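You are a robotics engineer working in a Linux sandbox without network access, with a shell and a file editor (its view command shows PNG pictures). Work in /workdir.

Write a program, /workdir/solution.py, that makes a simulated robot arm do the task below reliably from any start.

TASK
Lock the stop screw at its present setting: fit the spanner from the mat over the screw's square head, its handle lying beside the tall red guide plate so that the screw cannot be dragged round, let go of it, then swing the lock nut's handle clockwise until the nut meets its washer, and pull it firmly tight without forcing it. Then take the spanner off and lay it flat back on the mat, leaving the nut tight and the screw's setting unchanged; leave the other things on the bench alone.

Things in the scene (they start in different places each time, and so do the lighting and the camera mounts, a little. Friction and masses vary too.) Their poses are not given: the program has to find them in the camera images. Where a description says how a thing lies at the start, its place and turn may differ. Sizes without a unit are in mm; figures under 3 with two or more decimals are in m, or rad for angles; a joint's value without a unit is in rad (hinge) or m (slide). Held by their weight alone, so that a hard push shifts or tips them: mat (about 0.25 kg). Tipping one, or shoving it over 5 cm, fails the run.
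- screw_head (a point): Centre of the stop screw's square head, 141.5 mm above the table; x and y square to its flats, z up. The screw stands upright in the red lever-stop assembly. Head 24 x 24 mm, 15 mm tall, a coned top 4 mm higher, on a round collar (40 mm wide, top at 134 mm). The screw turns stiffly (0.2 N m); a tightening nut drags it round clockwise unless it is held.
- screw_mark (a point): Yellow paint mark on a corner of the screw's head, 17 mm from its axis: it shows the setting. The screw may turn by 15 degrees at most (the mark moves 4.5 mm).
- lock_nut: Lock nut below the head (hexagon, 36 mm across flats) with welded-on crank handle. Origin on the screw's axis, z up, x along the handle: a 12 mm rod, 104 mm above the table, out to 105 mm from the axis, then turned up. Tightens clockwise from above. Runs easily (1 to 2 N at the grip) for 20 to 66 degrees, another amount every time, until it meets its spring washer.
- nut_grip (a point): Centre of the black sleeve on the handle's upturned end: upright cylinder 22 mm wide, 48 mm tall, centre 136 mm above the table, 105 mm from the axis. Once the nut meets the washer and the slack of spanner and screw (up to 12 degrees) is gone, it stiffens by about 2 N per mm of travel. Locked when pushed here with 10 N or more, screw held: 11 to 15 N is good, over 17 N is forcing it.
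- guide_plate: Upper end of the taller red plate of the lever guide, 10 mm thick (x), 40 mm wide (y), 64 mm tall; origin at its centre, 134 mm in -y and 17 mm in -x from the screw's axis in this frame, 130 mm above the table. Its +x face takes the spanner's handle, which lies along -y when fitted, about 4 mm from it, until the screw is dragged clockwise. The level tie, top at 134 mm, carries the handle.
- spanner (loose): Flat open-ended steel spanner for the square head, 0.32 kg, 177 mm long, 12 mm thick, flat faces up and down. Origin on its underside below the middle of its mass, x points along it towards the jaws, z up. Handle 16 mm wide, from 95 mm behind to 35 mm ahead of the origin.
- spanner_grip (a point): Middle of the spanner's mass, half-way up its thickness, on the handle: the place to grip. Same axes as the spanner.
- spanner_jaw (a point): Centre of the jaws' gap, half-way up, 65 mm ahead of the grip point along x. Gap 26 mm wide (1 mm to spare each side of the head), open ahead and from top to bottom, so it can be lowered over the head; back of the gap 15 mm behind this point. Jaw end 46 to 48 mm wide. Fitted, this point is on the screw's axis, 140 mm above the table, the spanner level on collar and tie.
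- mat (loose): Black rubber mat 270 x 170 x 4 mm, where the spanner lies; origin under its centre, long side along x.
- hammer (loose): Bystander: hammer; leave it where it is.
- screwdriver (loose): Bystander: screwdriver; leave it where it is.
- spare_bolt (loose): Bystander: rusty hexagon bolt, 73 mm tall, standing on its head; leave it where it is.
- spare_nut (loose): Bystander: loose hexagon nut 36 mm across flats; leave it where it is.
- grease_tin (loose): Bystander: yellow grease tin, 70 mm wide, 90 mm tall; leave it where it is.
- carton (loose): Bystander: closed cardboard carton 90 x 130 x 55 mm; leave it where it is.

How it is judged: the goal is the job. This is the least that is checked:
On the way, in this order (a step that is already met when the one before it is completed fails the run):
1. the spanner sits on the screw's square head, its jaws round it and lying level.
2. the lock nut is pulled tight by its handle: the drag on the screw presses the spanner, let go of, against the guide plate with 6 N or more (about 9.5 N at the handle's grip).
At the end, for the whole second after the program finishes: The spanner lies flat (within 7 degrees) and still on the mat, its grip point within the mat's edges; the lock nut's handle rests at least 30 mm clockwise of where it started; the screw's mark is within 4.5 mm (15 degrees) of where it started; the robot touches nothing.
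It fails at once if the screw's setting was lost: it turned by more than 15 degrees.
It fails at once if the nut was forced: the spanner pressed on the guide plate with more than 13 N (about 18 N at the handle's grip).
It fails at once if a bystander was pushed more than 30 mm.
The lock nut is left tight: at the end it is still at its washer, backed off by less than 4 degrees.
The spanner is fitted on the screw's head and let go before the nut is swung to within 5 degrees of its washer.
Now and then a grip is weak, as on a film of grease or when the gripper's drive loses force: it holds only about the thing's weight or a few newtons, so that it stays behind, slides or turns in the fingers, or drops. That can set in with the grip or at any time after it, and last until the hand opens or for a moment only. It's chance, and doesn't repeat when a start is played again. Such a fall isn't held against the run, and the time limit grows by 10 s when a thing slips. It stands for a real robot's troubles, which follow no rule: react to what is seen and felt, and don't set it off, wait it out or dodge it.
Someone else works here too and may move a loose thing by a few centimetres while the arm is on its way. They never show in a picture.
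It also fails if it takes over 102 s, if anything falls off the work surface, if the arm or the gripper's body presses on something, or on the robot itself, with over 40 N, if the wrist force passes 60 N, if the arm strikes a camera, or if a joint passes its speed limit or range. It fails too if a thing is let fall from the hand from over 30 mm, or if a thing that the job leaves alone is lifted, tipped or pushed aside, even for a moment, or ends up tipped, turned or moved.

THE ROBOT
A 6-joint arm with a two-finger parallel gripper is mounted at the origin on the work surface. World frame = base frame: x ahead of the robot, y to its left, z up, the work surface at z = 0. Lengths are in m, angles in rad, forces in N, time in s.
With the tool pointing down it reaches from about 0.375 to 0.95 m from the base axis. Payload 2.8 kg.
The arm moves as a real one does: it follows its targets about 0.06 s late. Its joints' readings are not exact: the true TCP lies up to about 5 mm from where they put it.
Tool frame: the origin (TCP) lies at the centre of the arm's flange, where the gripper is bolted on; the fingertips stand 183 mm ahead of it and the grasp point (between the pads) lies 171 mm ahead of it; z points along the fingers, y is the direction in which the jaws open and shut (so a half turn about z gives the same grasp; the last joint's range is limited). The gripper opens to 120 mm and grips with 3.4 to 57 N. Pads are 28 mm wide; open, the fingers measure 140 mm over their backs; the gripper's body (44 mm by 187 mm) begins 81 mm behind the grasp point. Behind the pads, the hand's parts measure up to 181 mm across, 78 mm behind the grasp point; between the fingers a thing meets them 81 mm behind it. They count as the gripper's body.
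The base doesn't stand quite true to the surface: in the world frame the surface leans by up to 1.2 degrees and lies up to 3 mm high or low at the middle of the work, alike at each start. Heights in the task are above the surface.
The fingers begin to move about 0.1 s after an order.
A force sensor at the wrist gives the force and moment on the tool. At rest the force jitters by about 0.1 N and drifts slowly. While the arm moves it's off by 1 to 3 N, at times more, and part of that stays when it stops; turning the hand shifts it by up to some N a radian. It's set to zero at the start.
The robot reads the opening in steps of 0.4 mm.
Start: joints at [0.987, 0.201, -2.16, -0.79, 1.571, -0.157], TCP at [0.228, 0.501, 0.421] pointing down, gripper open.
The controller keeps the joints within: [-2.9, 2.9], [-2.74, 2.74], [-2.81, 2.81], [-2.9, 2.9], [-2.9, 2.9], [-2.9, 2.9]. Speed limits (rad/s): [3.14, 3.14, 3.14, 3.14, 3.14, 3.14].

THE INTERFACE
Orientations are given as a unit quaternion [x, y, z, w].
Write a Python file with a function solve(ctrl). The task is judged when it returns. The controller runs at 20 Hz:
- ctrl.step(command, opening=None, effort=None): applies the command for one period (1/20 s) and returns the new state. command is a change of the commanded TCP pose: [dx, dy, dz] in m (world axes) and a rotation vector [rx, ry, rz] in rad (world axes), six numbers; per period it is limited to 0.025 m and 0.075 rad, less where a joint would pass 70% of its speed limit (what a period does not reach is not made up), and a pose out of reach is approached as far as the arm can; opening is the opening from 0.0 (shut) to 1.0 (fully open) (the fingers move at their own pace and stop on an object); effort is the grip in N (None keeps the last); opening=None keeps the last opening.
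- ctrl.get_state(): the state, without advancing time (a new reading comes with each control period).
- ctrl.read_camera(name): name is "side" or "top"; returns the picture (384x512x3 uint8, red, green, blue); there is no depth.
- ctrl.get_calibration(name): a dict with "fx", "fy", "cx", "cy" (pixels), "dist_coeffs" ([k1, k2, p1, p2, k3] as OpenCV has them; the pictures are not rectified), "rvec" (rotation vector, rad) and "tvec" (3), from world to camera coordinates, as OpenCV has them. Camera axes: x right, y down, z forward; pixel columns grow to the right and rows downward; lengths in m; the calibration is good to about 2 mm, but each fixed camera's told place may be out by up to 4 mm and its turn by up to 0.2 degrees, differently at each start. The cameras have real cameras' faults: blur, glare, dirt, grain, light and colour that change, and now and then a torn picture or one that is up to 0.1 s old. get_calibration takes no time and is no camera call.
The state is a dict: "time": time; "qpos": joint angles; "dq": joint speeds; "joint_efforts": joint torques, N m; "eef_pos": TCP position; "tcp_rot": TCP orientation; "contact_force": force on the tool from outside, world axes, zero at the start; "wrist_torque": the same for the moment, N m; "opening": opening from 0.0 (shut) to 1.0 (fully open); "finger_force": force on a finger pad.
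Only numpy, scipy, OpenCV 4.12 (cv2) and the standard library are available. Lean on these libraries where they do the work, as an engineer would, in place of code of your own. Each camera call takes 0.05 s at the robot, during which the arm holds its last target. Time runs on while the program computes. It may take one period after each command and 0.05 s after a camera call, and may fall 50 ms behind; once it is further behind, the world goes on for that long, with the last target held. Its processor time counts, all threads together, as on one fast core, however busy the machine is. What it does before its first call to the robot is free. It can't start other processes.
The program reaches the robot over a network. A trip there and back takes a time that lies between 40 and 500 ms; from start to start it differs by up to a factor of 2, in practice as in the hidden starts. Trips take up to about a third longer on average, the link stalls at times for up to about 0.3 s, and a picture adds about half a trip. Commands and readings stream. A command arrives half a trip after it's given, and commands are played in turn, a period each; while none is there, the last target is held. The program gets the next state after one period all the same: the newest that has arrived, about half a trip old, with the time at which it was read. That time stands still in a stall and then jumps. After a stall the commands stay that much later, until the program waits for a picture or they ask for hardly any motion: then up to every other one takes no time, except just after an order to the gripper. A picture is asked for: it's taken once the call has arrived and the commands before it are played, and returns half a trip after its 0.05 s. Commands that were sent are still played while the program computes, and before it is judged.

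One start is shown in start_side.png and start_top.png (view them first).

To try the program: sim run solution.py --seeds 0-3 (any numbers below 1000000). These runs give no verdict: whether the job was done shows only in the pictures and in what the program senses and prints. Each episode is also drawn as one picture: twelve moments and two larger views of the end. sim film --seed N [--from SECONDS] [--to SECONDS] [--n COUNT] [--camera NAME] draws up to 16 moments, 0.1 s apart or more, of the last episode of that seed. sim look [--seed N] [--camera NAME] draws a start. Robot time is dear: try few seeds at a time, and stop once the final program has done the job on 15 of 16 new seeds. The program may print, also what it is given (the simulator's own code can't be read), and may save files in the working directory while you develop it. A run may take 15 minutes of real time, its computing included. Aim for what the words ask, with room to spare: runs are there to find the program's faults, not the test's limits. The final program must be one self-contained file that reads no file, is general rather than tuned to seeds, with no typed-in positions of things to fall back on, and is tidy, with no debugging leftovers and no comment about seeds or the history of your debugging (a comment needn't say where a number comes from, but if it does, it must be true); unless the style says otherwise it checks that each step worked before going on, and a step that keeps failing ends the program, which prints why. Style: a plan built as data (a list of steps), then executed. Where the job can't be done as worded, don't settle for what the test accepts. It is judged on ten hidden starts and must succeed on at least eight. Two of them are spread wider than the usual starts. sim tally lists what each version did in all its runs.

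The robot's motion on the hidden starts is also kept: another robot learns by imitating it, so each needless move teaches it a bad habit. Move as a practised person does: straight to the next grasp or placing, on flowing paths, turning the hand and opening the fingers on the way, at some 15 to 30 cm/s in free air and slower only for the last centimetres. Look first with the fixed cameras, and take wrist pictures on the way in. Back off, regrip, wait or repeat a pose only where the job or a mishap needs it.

View /workdir/start_side.png

View /workdir/start_top.png

```bash
cd /workdir; ls -la; sim --help; sim run --help; sim look --help; sim film --help; nproc; python3 -V; python3 -c "import scipy,numpy,cv2;print(scipy.__version__,numpy.__version__,cv2.__version__)"; pip list 2>/dev/null
```

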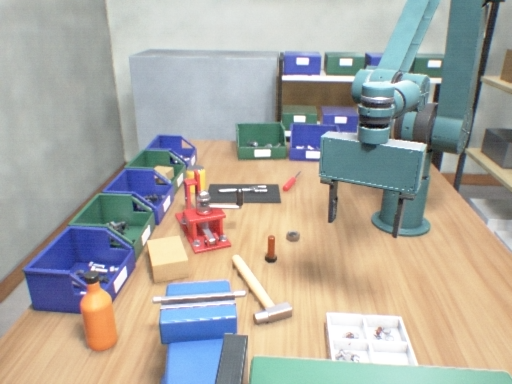

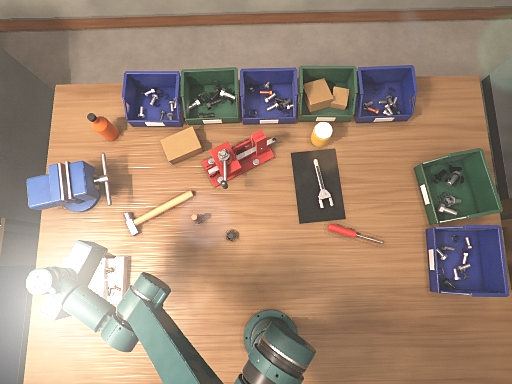

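```text
total 560
drwxr-xr-x  3 agent agent   4096 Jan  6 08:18 .
drwxr-xr-x 23 root  root    4096 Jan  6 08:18 ..
drwxr-xr-x  2 agent agent   4096 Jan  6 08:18 pics
-rw-r--r--  1 agent agent 270524 Jan  1  1970 start_side.png
-rw-r--r--  1 agent agent 286657 Jan  1  1970 start_top.png
usage: sim [-h] {run,look,film,tally} ...

positional arguments:
  {run,look,film,tally}

options:
  -h, --help            show this help message and exit
usage: sim run [-h] [--seeds SEEDS] [--film] program

positional arguments:
  program

options:
  -h, --help     show this help message and exit
  --seeds SEEDS
  --film
usage: sim look [-h] [--seed SEED] [--camera CAMERA]

options:
  -h, --help       show this help message and exit
  --seed SEED
  --camera CAMERA
usage: sim film [-h] [--seed SEED] [--from START] [--to STOP] [--n N]
                [--camera CAMERA]

options:
  -h, --help       show this help message and exit
  --seed SEED
  --from START
  --to STOP
  --n N
  --camera CAMERA
4
Python 3.13.15
1.16.1 2.3.5 4.12.0
```

```bash
cd /workdir; ls pics; cat > zoom.py <<'E'
import cv2,sys
f,x0,y0,x1,y1,s=sys.argv[1],*map(int,sys.argv[2:7])
im=cv2.imread(f)[y0:y1,x0:x1]
cv2.imwrite(sys.argv[7],cv2.resize(im,None,fx=s,fy=s,interpolation=cv2.INTER_CUBIC))
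E
python3 zoom.py start_top.png 190 110 360 230 7 /tmp/a.png; python3 zoom.py start_side.png 160 155 300 265 8 /tmp/b.png; sim tally
```

View /tmp/a.png

View /tmp/b.png

```text
no runs yet
```

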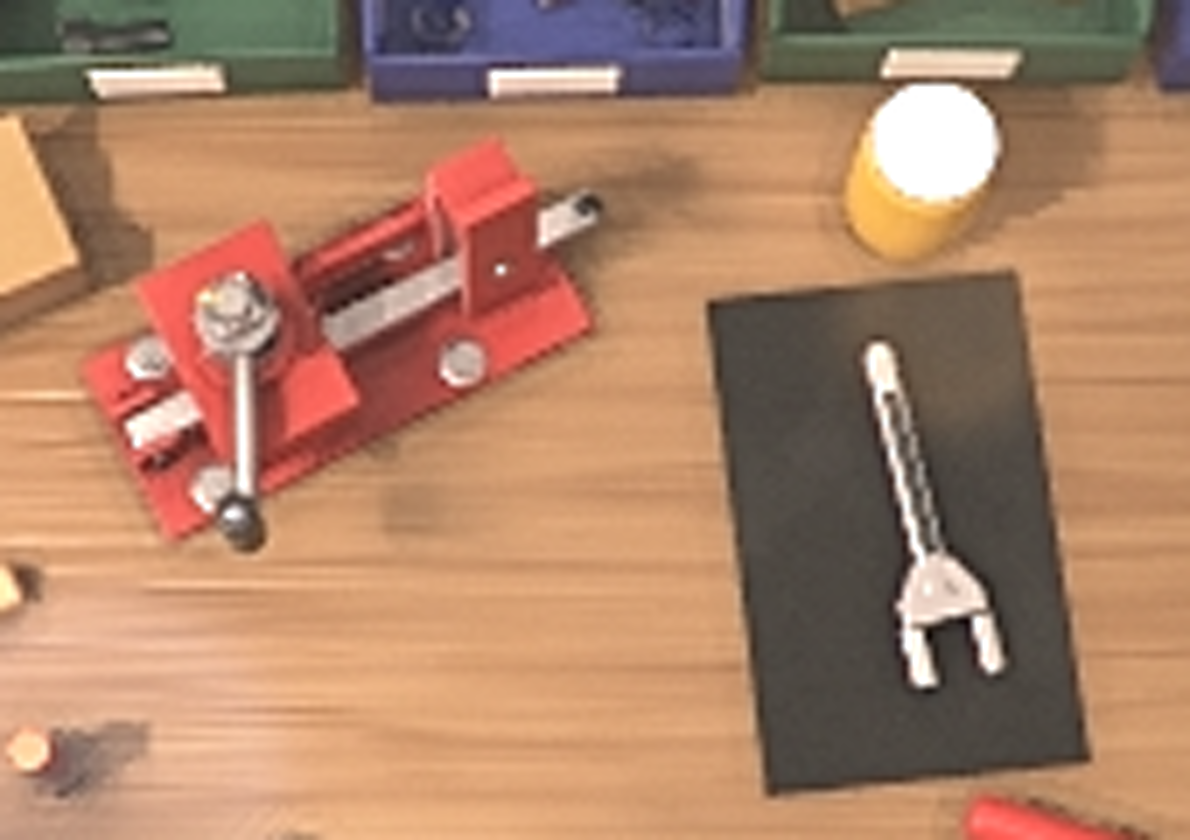

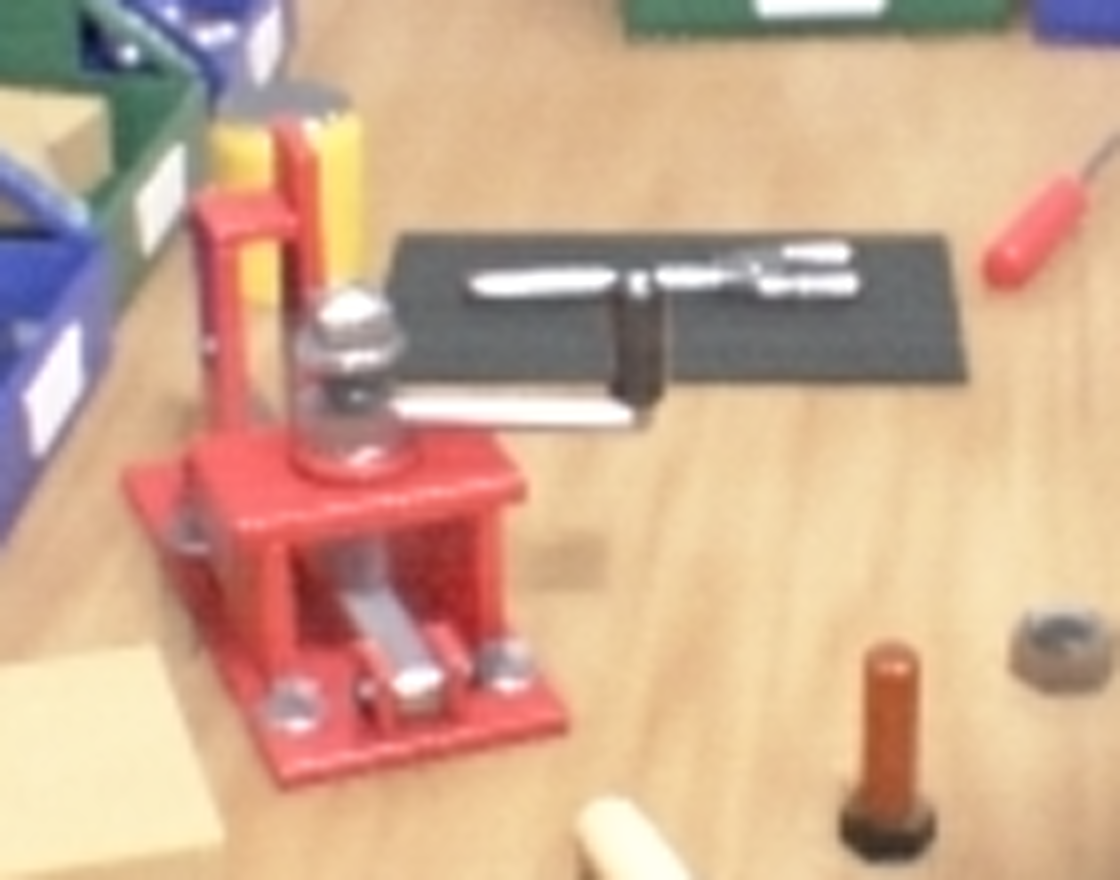

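```bash
cd /workdir; mkdir -p data; for s in 1 2; do sim look --seed $s; done; ls pics
cat > cap.py <<'E'
import numpy as np, pickle, time, os
def solve(ctrl):
    d={'cal':{n:ctrl.get_calibration(n) for n in('top','side')},'top':[],'side':[]}
    print(ctrl.get_state())
    for i in range(4):
        for n in('top','side'):
            d[n].append(ctrl.read_camera(n)); print(n,ctrl.get_state()['time'])
    print(d['cal'])
    k=int(abs(d['cal']['top']['tvec'][0])*1e7)
    pickle.dump(d,open('/workdir/data/cap_%d.pkl'%k,'wb')); print(k)
E
sim run cap.py --seeds 0-1; ls data pics
```

```text
picture: /workdir/pics/look_1.png
picture: /workdir/pics/look_2.png
look_1.png
look_2.png
seed 0: ran (2.86 s)
  peaks (forces smoothed over 0.04 s; joint_speed as a share of its limit): {'wrist_N': 0.04, 'joint_speed': 0.0}
  printed:
    {'time': 0.0, 'qpos': array([ 0.98663861,  0.20076497, -2.16064216, -0.78567736,  1.57083954,
           -0.15740545]), 'dq': array([ 0.00014398, -0.00090507, -0.00051382, -0.00053239, -0.00262437,
           -0.00011237]), 'joint_efforts': array([-1.90009444e-01, -4.08242107e+01,  2.35631070e+01, -3.86853347e+00,
           -1.91172607e-03,  6.74071366e-03]), 'eef_pos': array([0.22745349, 0.50039971, 0.42013837]), 'tcp_rot': array([ 0.84080558,  0.5413316 , -0.00226642,  0.00097391]), 'contact_force': array([0., 0., 0.]), 'wrist_torque': array([-3.16337642e-05, -4.45097168e-04,  2.69243906e-04]), 'finger_force': 0.0, 'opening': 1.000041638907395}
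    top 0.1417
    side 0.3667
    top 0.5583
    side 0.7167
    top 0.9333
    side 1.15
    top 1.325
    side 1.5083
    {'top': {'fx': 345.69066666666663, 'fy': 345.25333333333333, 'cx': 259.22266666666667, 'cy': 191.72933333333333, 'dist_coeffs': array([-0.0562 ,  0.06441,  0.0006 ,  0.00081, -0.02084]), 'rvec': array([ 2.12347145, -2.13707287,  0.17568128]), 'tvec': array([0.00181444, 0.48680655, 1.17160366])}, 'side': {'fx': 427.624, 'fy': 427.624, 'cx': 255.5, 'cy': 191.5, 'dist_coeffs': array([0., 0., 0., 0., 0.]), 'rvec': array([ 0.1165832 , -2.5859099 ,  1.73228505]), 'tvec': array([0.47458343, 0.12183615, 1.37673671])}}
    18144
seed 1: ran (2.83 s)
  peaks (forces smoothed over 0.04 s; joint_speed as a share of its limit): {'wrist_N': 0.04, 'joint_speed': 0.0}
  printed:
    {'time': 0.0, 'qpos': array([ 0.9866411 ,  0.20076726, -2.16064563, -0.78567984,  1.57084024,
           -0.15739885]), 'dq': array([-1.17440198e-03,  2.42931087e-05, -2.32628013e-04,  1.81730103e-04,
            1.04426585e-03,  1.55112595e-03]), 'joint_efforts': array([-1.86200892e-01, -4.08472410e+01,  2.35717994e+01, -3.86592526e+00,
            1.74958107e-02,  1.60706261e-02]), 'eef_pos': array([0.22745178, 0.50039966, 0.42013603]), 'tcp_rot': array([ 0.84080668,  0.54132987, -0.00226806,  0.00097426]), 'contact_force': array([0., 0., 0.]), 'wrist_torque': array([0.00515893, 0.00343909, 0.00194394]), 'finger_force': 0.0, 'opening': 1.000041638907395}
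    top 0.1333
    side 0.35
    top 0.55
    side 0.725
    top 0.9
    side 1.0917
    top 1.2917
    side 1.4667
    {'top': {'fx': 345.69066666666663, 'fy': 345.25333333333333, 'cx': 259.22266666666667, 'cy': 191.72933333333333, 'dist_coeffs': array([-0.0562 ,  0.06441,  0.0006 ,  0.00081, -0.02084]), 'rvec': array([ 2.10181306, -2.14625054,  0.18009066]), 'tvec': array([0.02148793, 0.48547203, 1.1925097 ])}, 'side': {'fx': 427.624, 'fy': 427.624, 'cx': 255.5, 'cy': 191.5, 'dist_coeffs': array([0., 0., 0., 0., 0.]), 'rvec': array([ 0.05835151, -2.57779065,  1.70920251]), 'tvec': array([0.47585319, 0.09772801, 1.39780812])}}
    214879
2 run
data:
cap_18144.pkl
cap_214879.pkl

pics:
look_1.png
look_2.png
```

View /workdir/pics/look_1.png

View /workdir/pics/look_2.png

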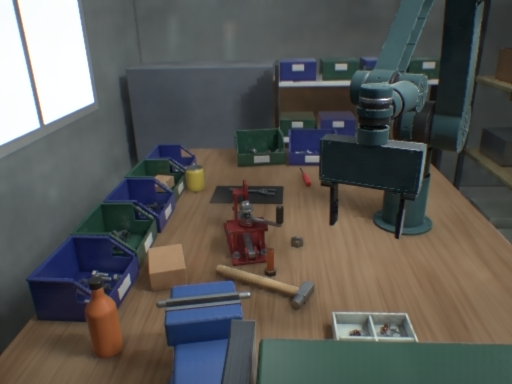

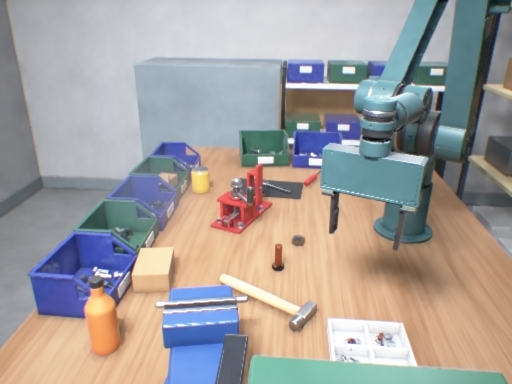

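```bash
cd /workdir; cat > cap.py <<'E'
import numpy as np, pickle, glob
def solve(ctrl):
    d={'cal':{n:ctrl.get_calibration(n) for n in('top','side')},'top':[],'side':[]}
    for i in range(3):
        for n in('top','side'):
            d[n].append(ctrl.read_camera(n))
    k=int(abs(d['cal']['top']['tvec'][0])*1e7)
    pickle.dump(d,open('/workdir/data/cap_%d.pkl'%k,'wb')); print('KEY',k,ctrl.get_state()['time'])
E
mv data/cap_18144.pkl data/s0.pkl; mv data/cap_214879.pkl data/s1.pkl
sim run cap.py --seeds 2-15 > /tmp/o.txt; python3 - <<'E'
import re,os
t=open('/tmp/o.txt').read()
for s,k,tt in re.findall(r'seed (\d+):.*?KEY (\d+) (\S+)',t,re.S):
    os.rename(f'data/cap_{k}.pkl',f'data/s{s}.pkl'); print(s,tt)
import pickle,cv2,numpy as np
for n,(x0,y0,x1,y1) in dict(top=(130,90,400,270),side=(120,140,360,300)).items():
    ims=[]
    for s in range(16):
        d=pickle.load(open(f'data/s{s}.pkl','rb'))
        im=cv2.resize(d[n][0][y0:y1,x0:x1,::-1],(480,320),interpolation=cv2.INTER_CUBIC)
        cv2.putText(im,str(s),(5,20),0,.7,(255,255,255),2);ims.append(im)
    cv2.imwrite(f'/tmp/{n}.png',np.vstack([np.hstack(ims[i:i+4]) for i in range(0,16,4)]))
E
```

View /tmp/top.png

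View /tmp/side.png

```text
2 1.6083
3 1.1417
4 1.0083
5 1.475
6 1.6167
7 1.1583
8 1.3167
9 1.275
10 1.6833
11 1.45
12 1.3417
13 1.6
14 0.9667
15 1.4
```

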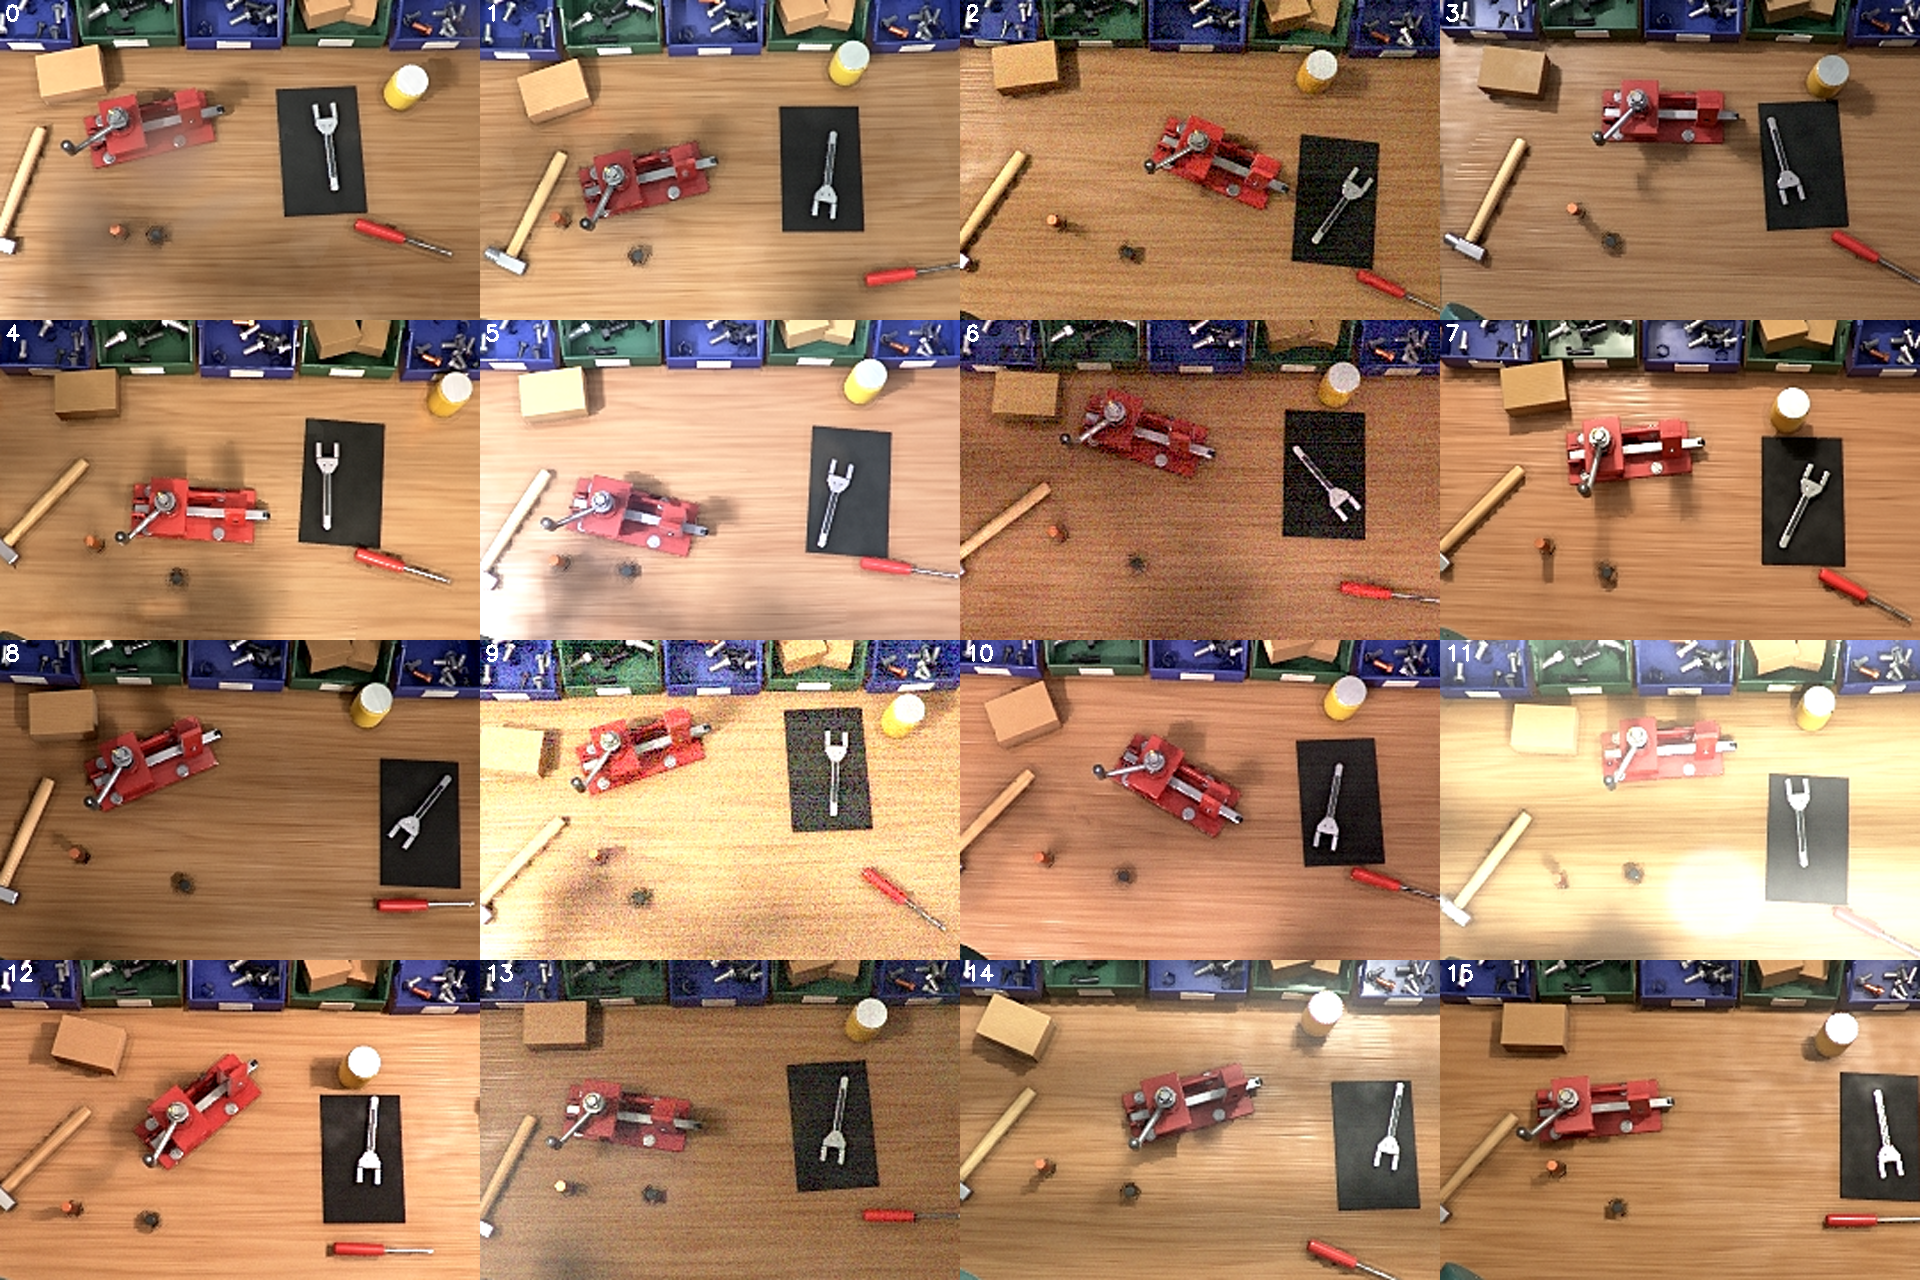

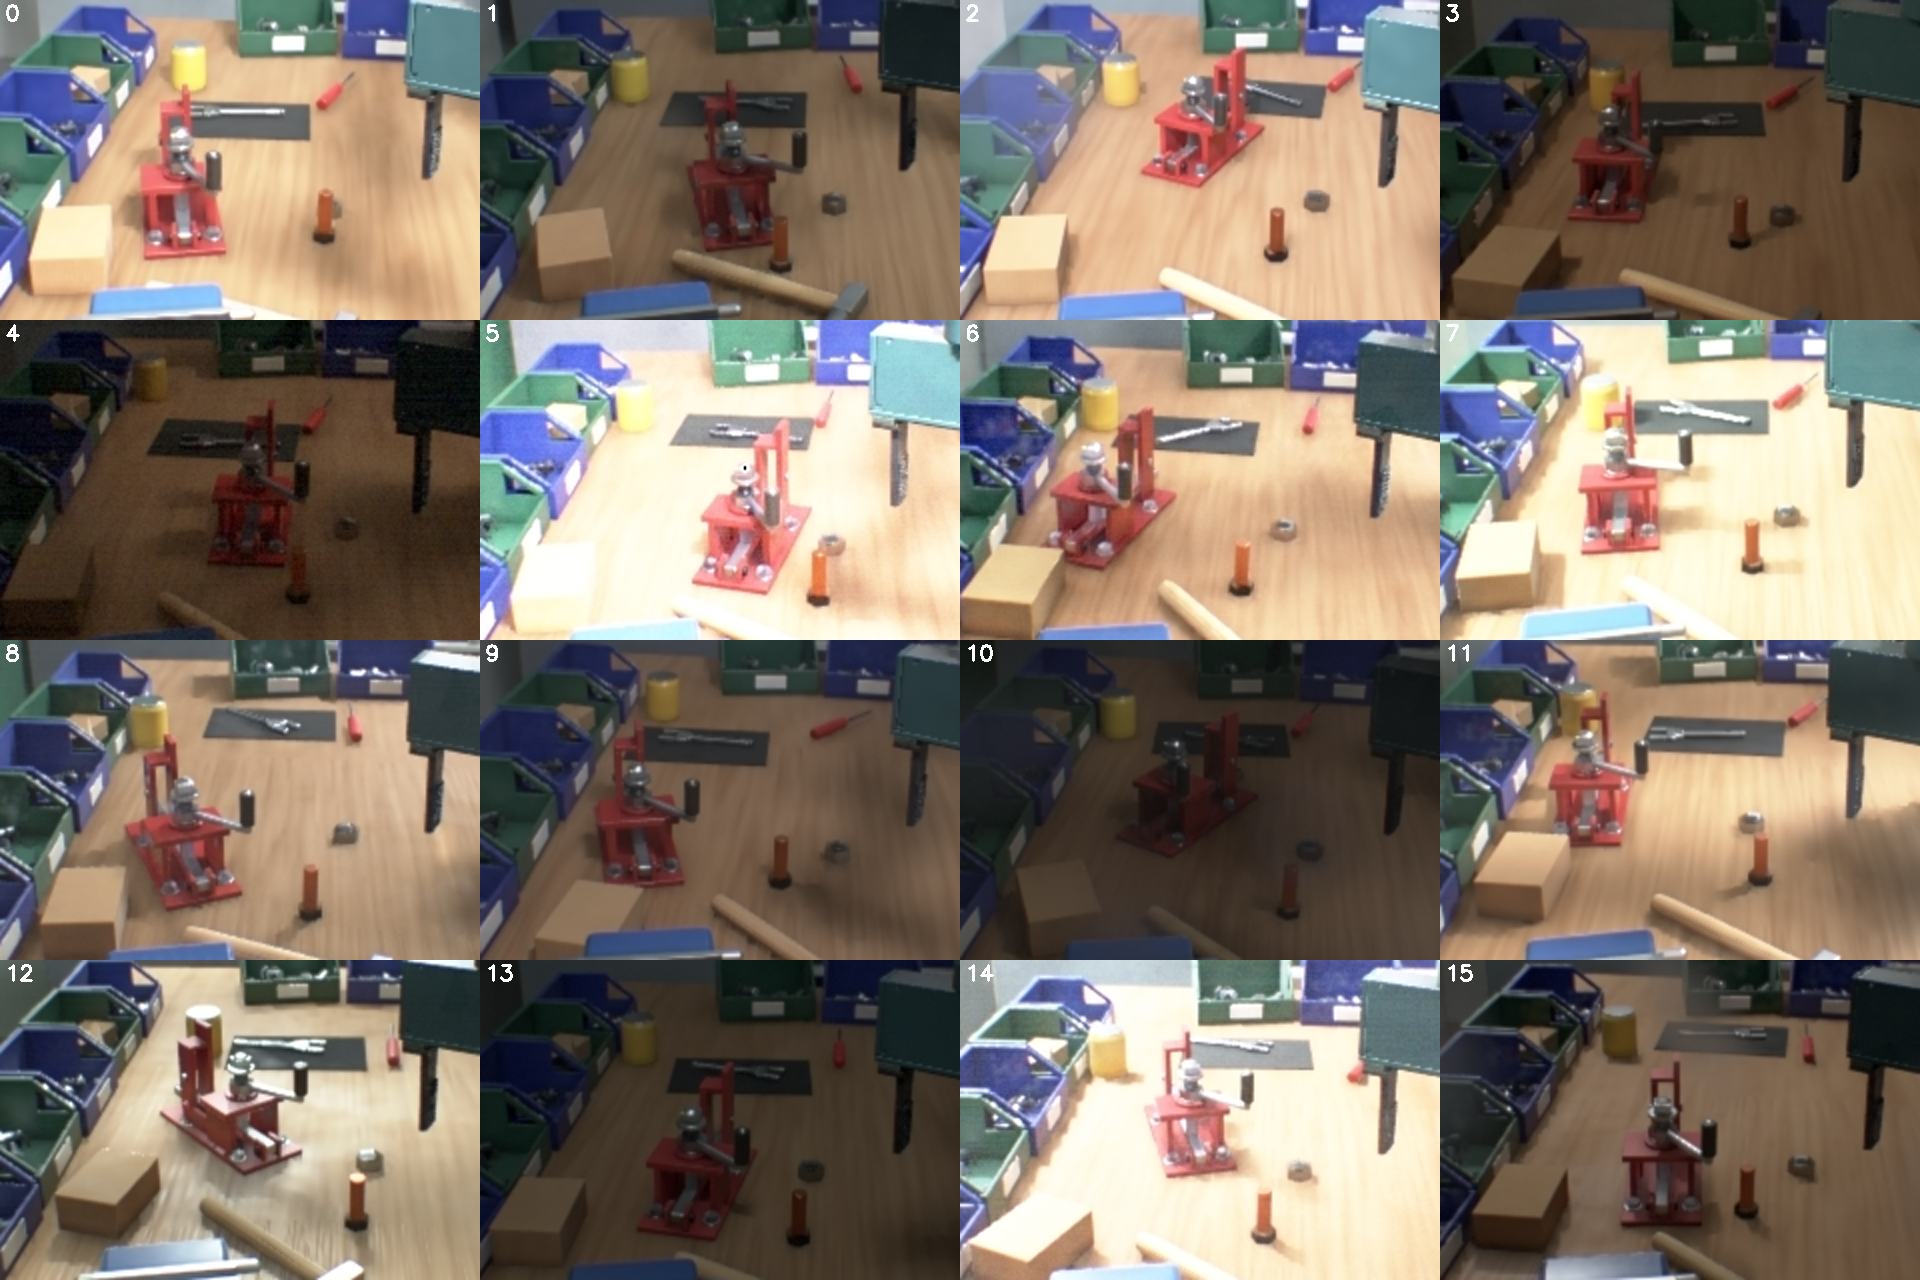

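```bash
cd /workdir; sim look --seed 12 --camera foo; sim film --seed 12 --n 1; sim film --seed 12 --n 1 --camera top; ls -la pics; python3 - <<'E'
import pickle,cv2,numpy as np
for s in (0,12):
  d=pickle.load(open(f'data/s{s}.pkl','rb'))
  for n,c in d['cal'].items():
    R=cv2.Rodrigues(c['rvec'])[0];print(n,-R.T@c['tvec'],R[2])
def crop(s,n,cx,cy,w,h,k):
    d=pickle.load(open(f'data/s{s}.pkl','rb'));im=np.mean(d[n],0)[cy-h:cy+h,cx-w:cx+w,::-1]
    im=im*255/np.percentile(im,99)
    return cv2.resize(im,None,fx=k,fy=k,interpolation=cv2.INTER_LANCZOS4).clip(0,255).astype('u1')
cv2.imwrite('/tmp/a.png',np.vstack([np.hstack([crop(12,'side',236,205,48,45,10),crop(2,'side',240,200,48,45,10)]),np.hstack([crop(7,'top',238,165,48,32,10),crop(8,'top',215,158,48,32,10)])]))
E
```

View /tmp/a.png

```text
picture: /workdir/pics/part_0_12.png
picture: /workdir/pics/part_1_12.png
total 1220
drwxr-xr-x 2 agent agent   4096 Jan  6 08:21 .
drwxr-xr-x 4 agent agent   4096 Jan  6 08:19 ..
-rw-r--r-- 1 agent agent 202179 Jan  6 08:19 look_1.png
-rw-r--r-- 1 agent agent 218890 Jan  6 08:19 look_2.png
-rw-r--r-- 1 agent agent 411471 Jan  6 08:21 part_0_12.png
-rw-r--r-- 1 agent agent 397586 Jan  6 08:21 part_1_12.png
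top [ 0.281732   -0.0070603   1.23701911] [ 0.16905852  0.00475377 -0.98559455]
side [0.39078237 1.26023723 0.62814704] [ 0.06395444 -0.92231453 -0.3811112 ]
top [0.2863466  0.00965537 1.25280234] [ 0.16153069 -0.00755207 -0.98683879]
side [0.37456568 1.27763044 0.6591502 ] [ 0.08239446 -0.91174739 -0.4024026 ]
refused: cameras: side, top
```

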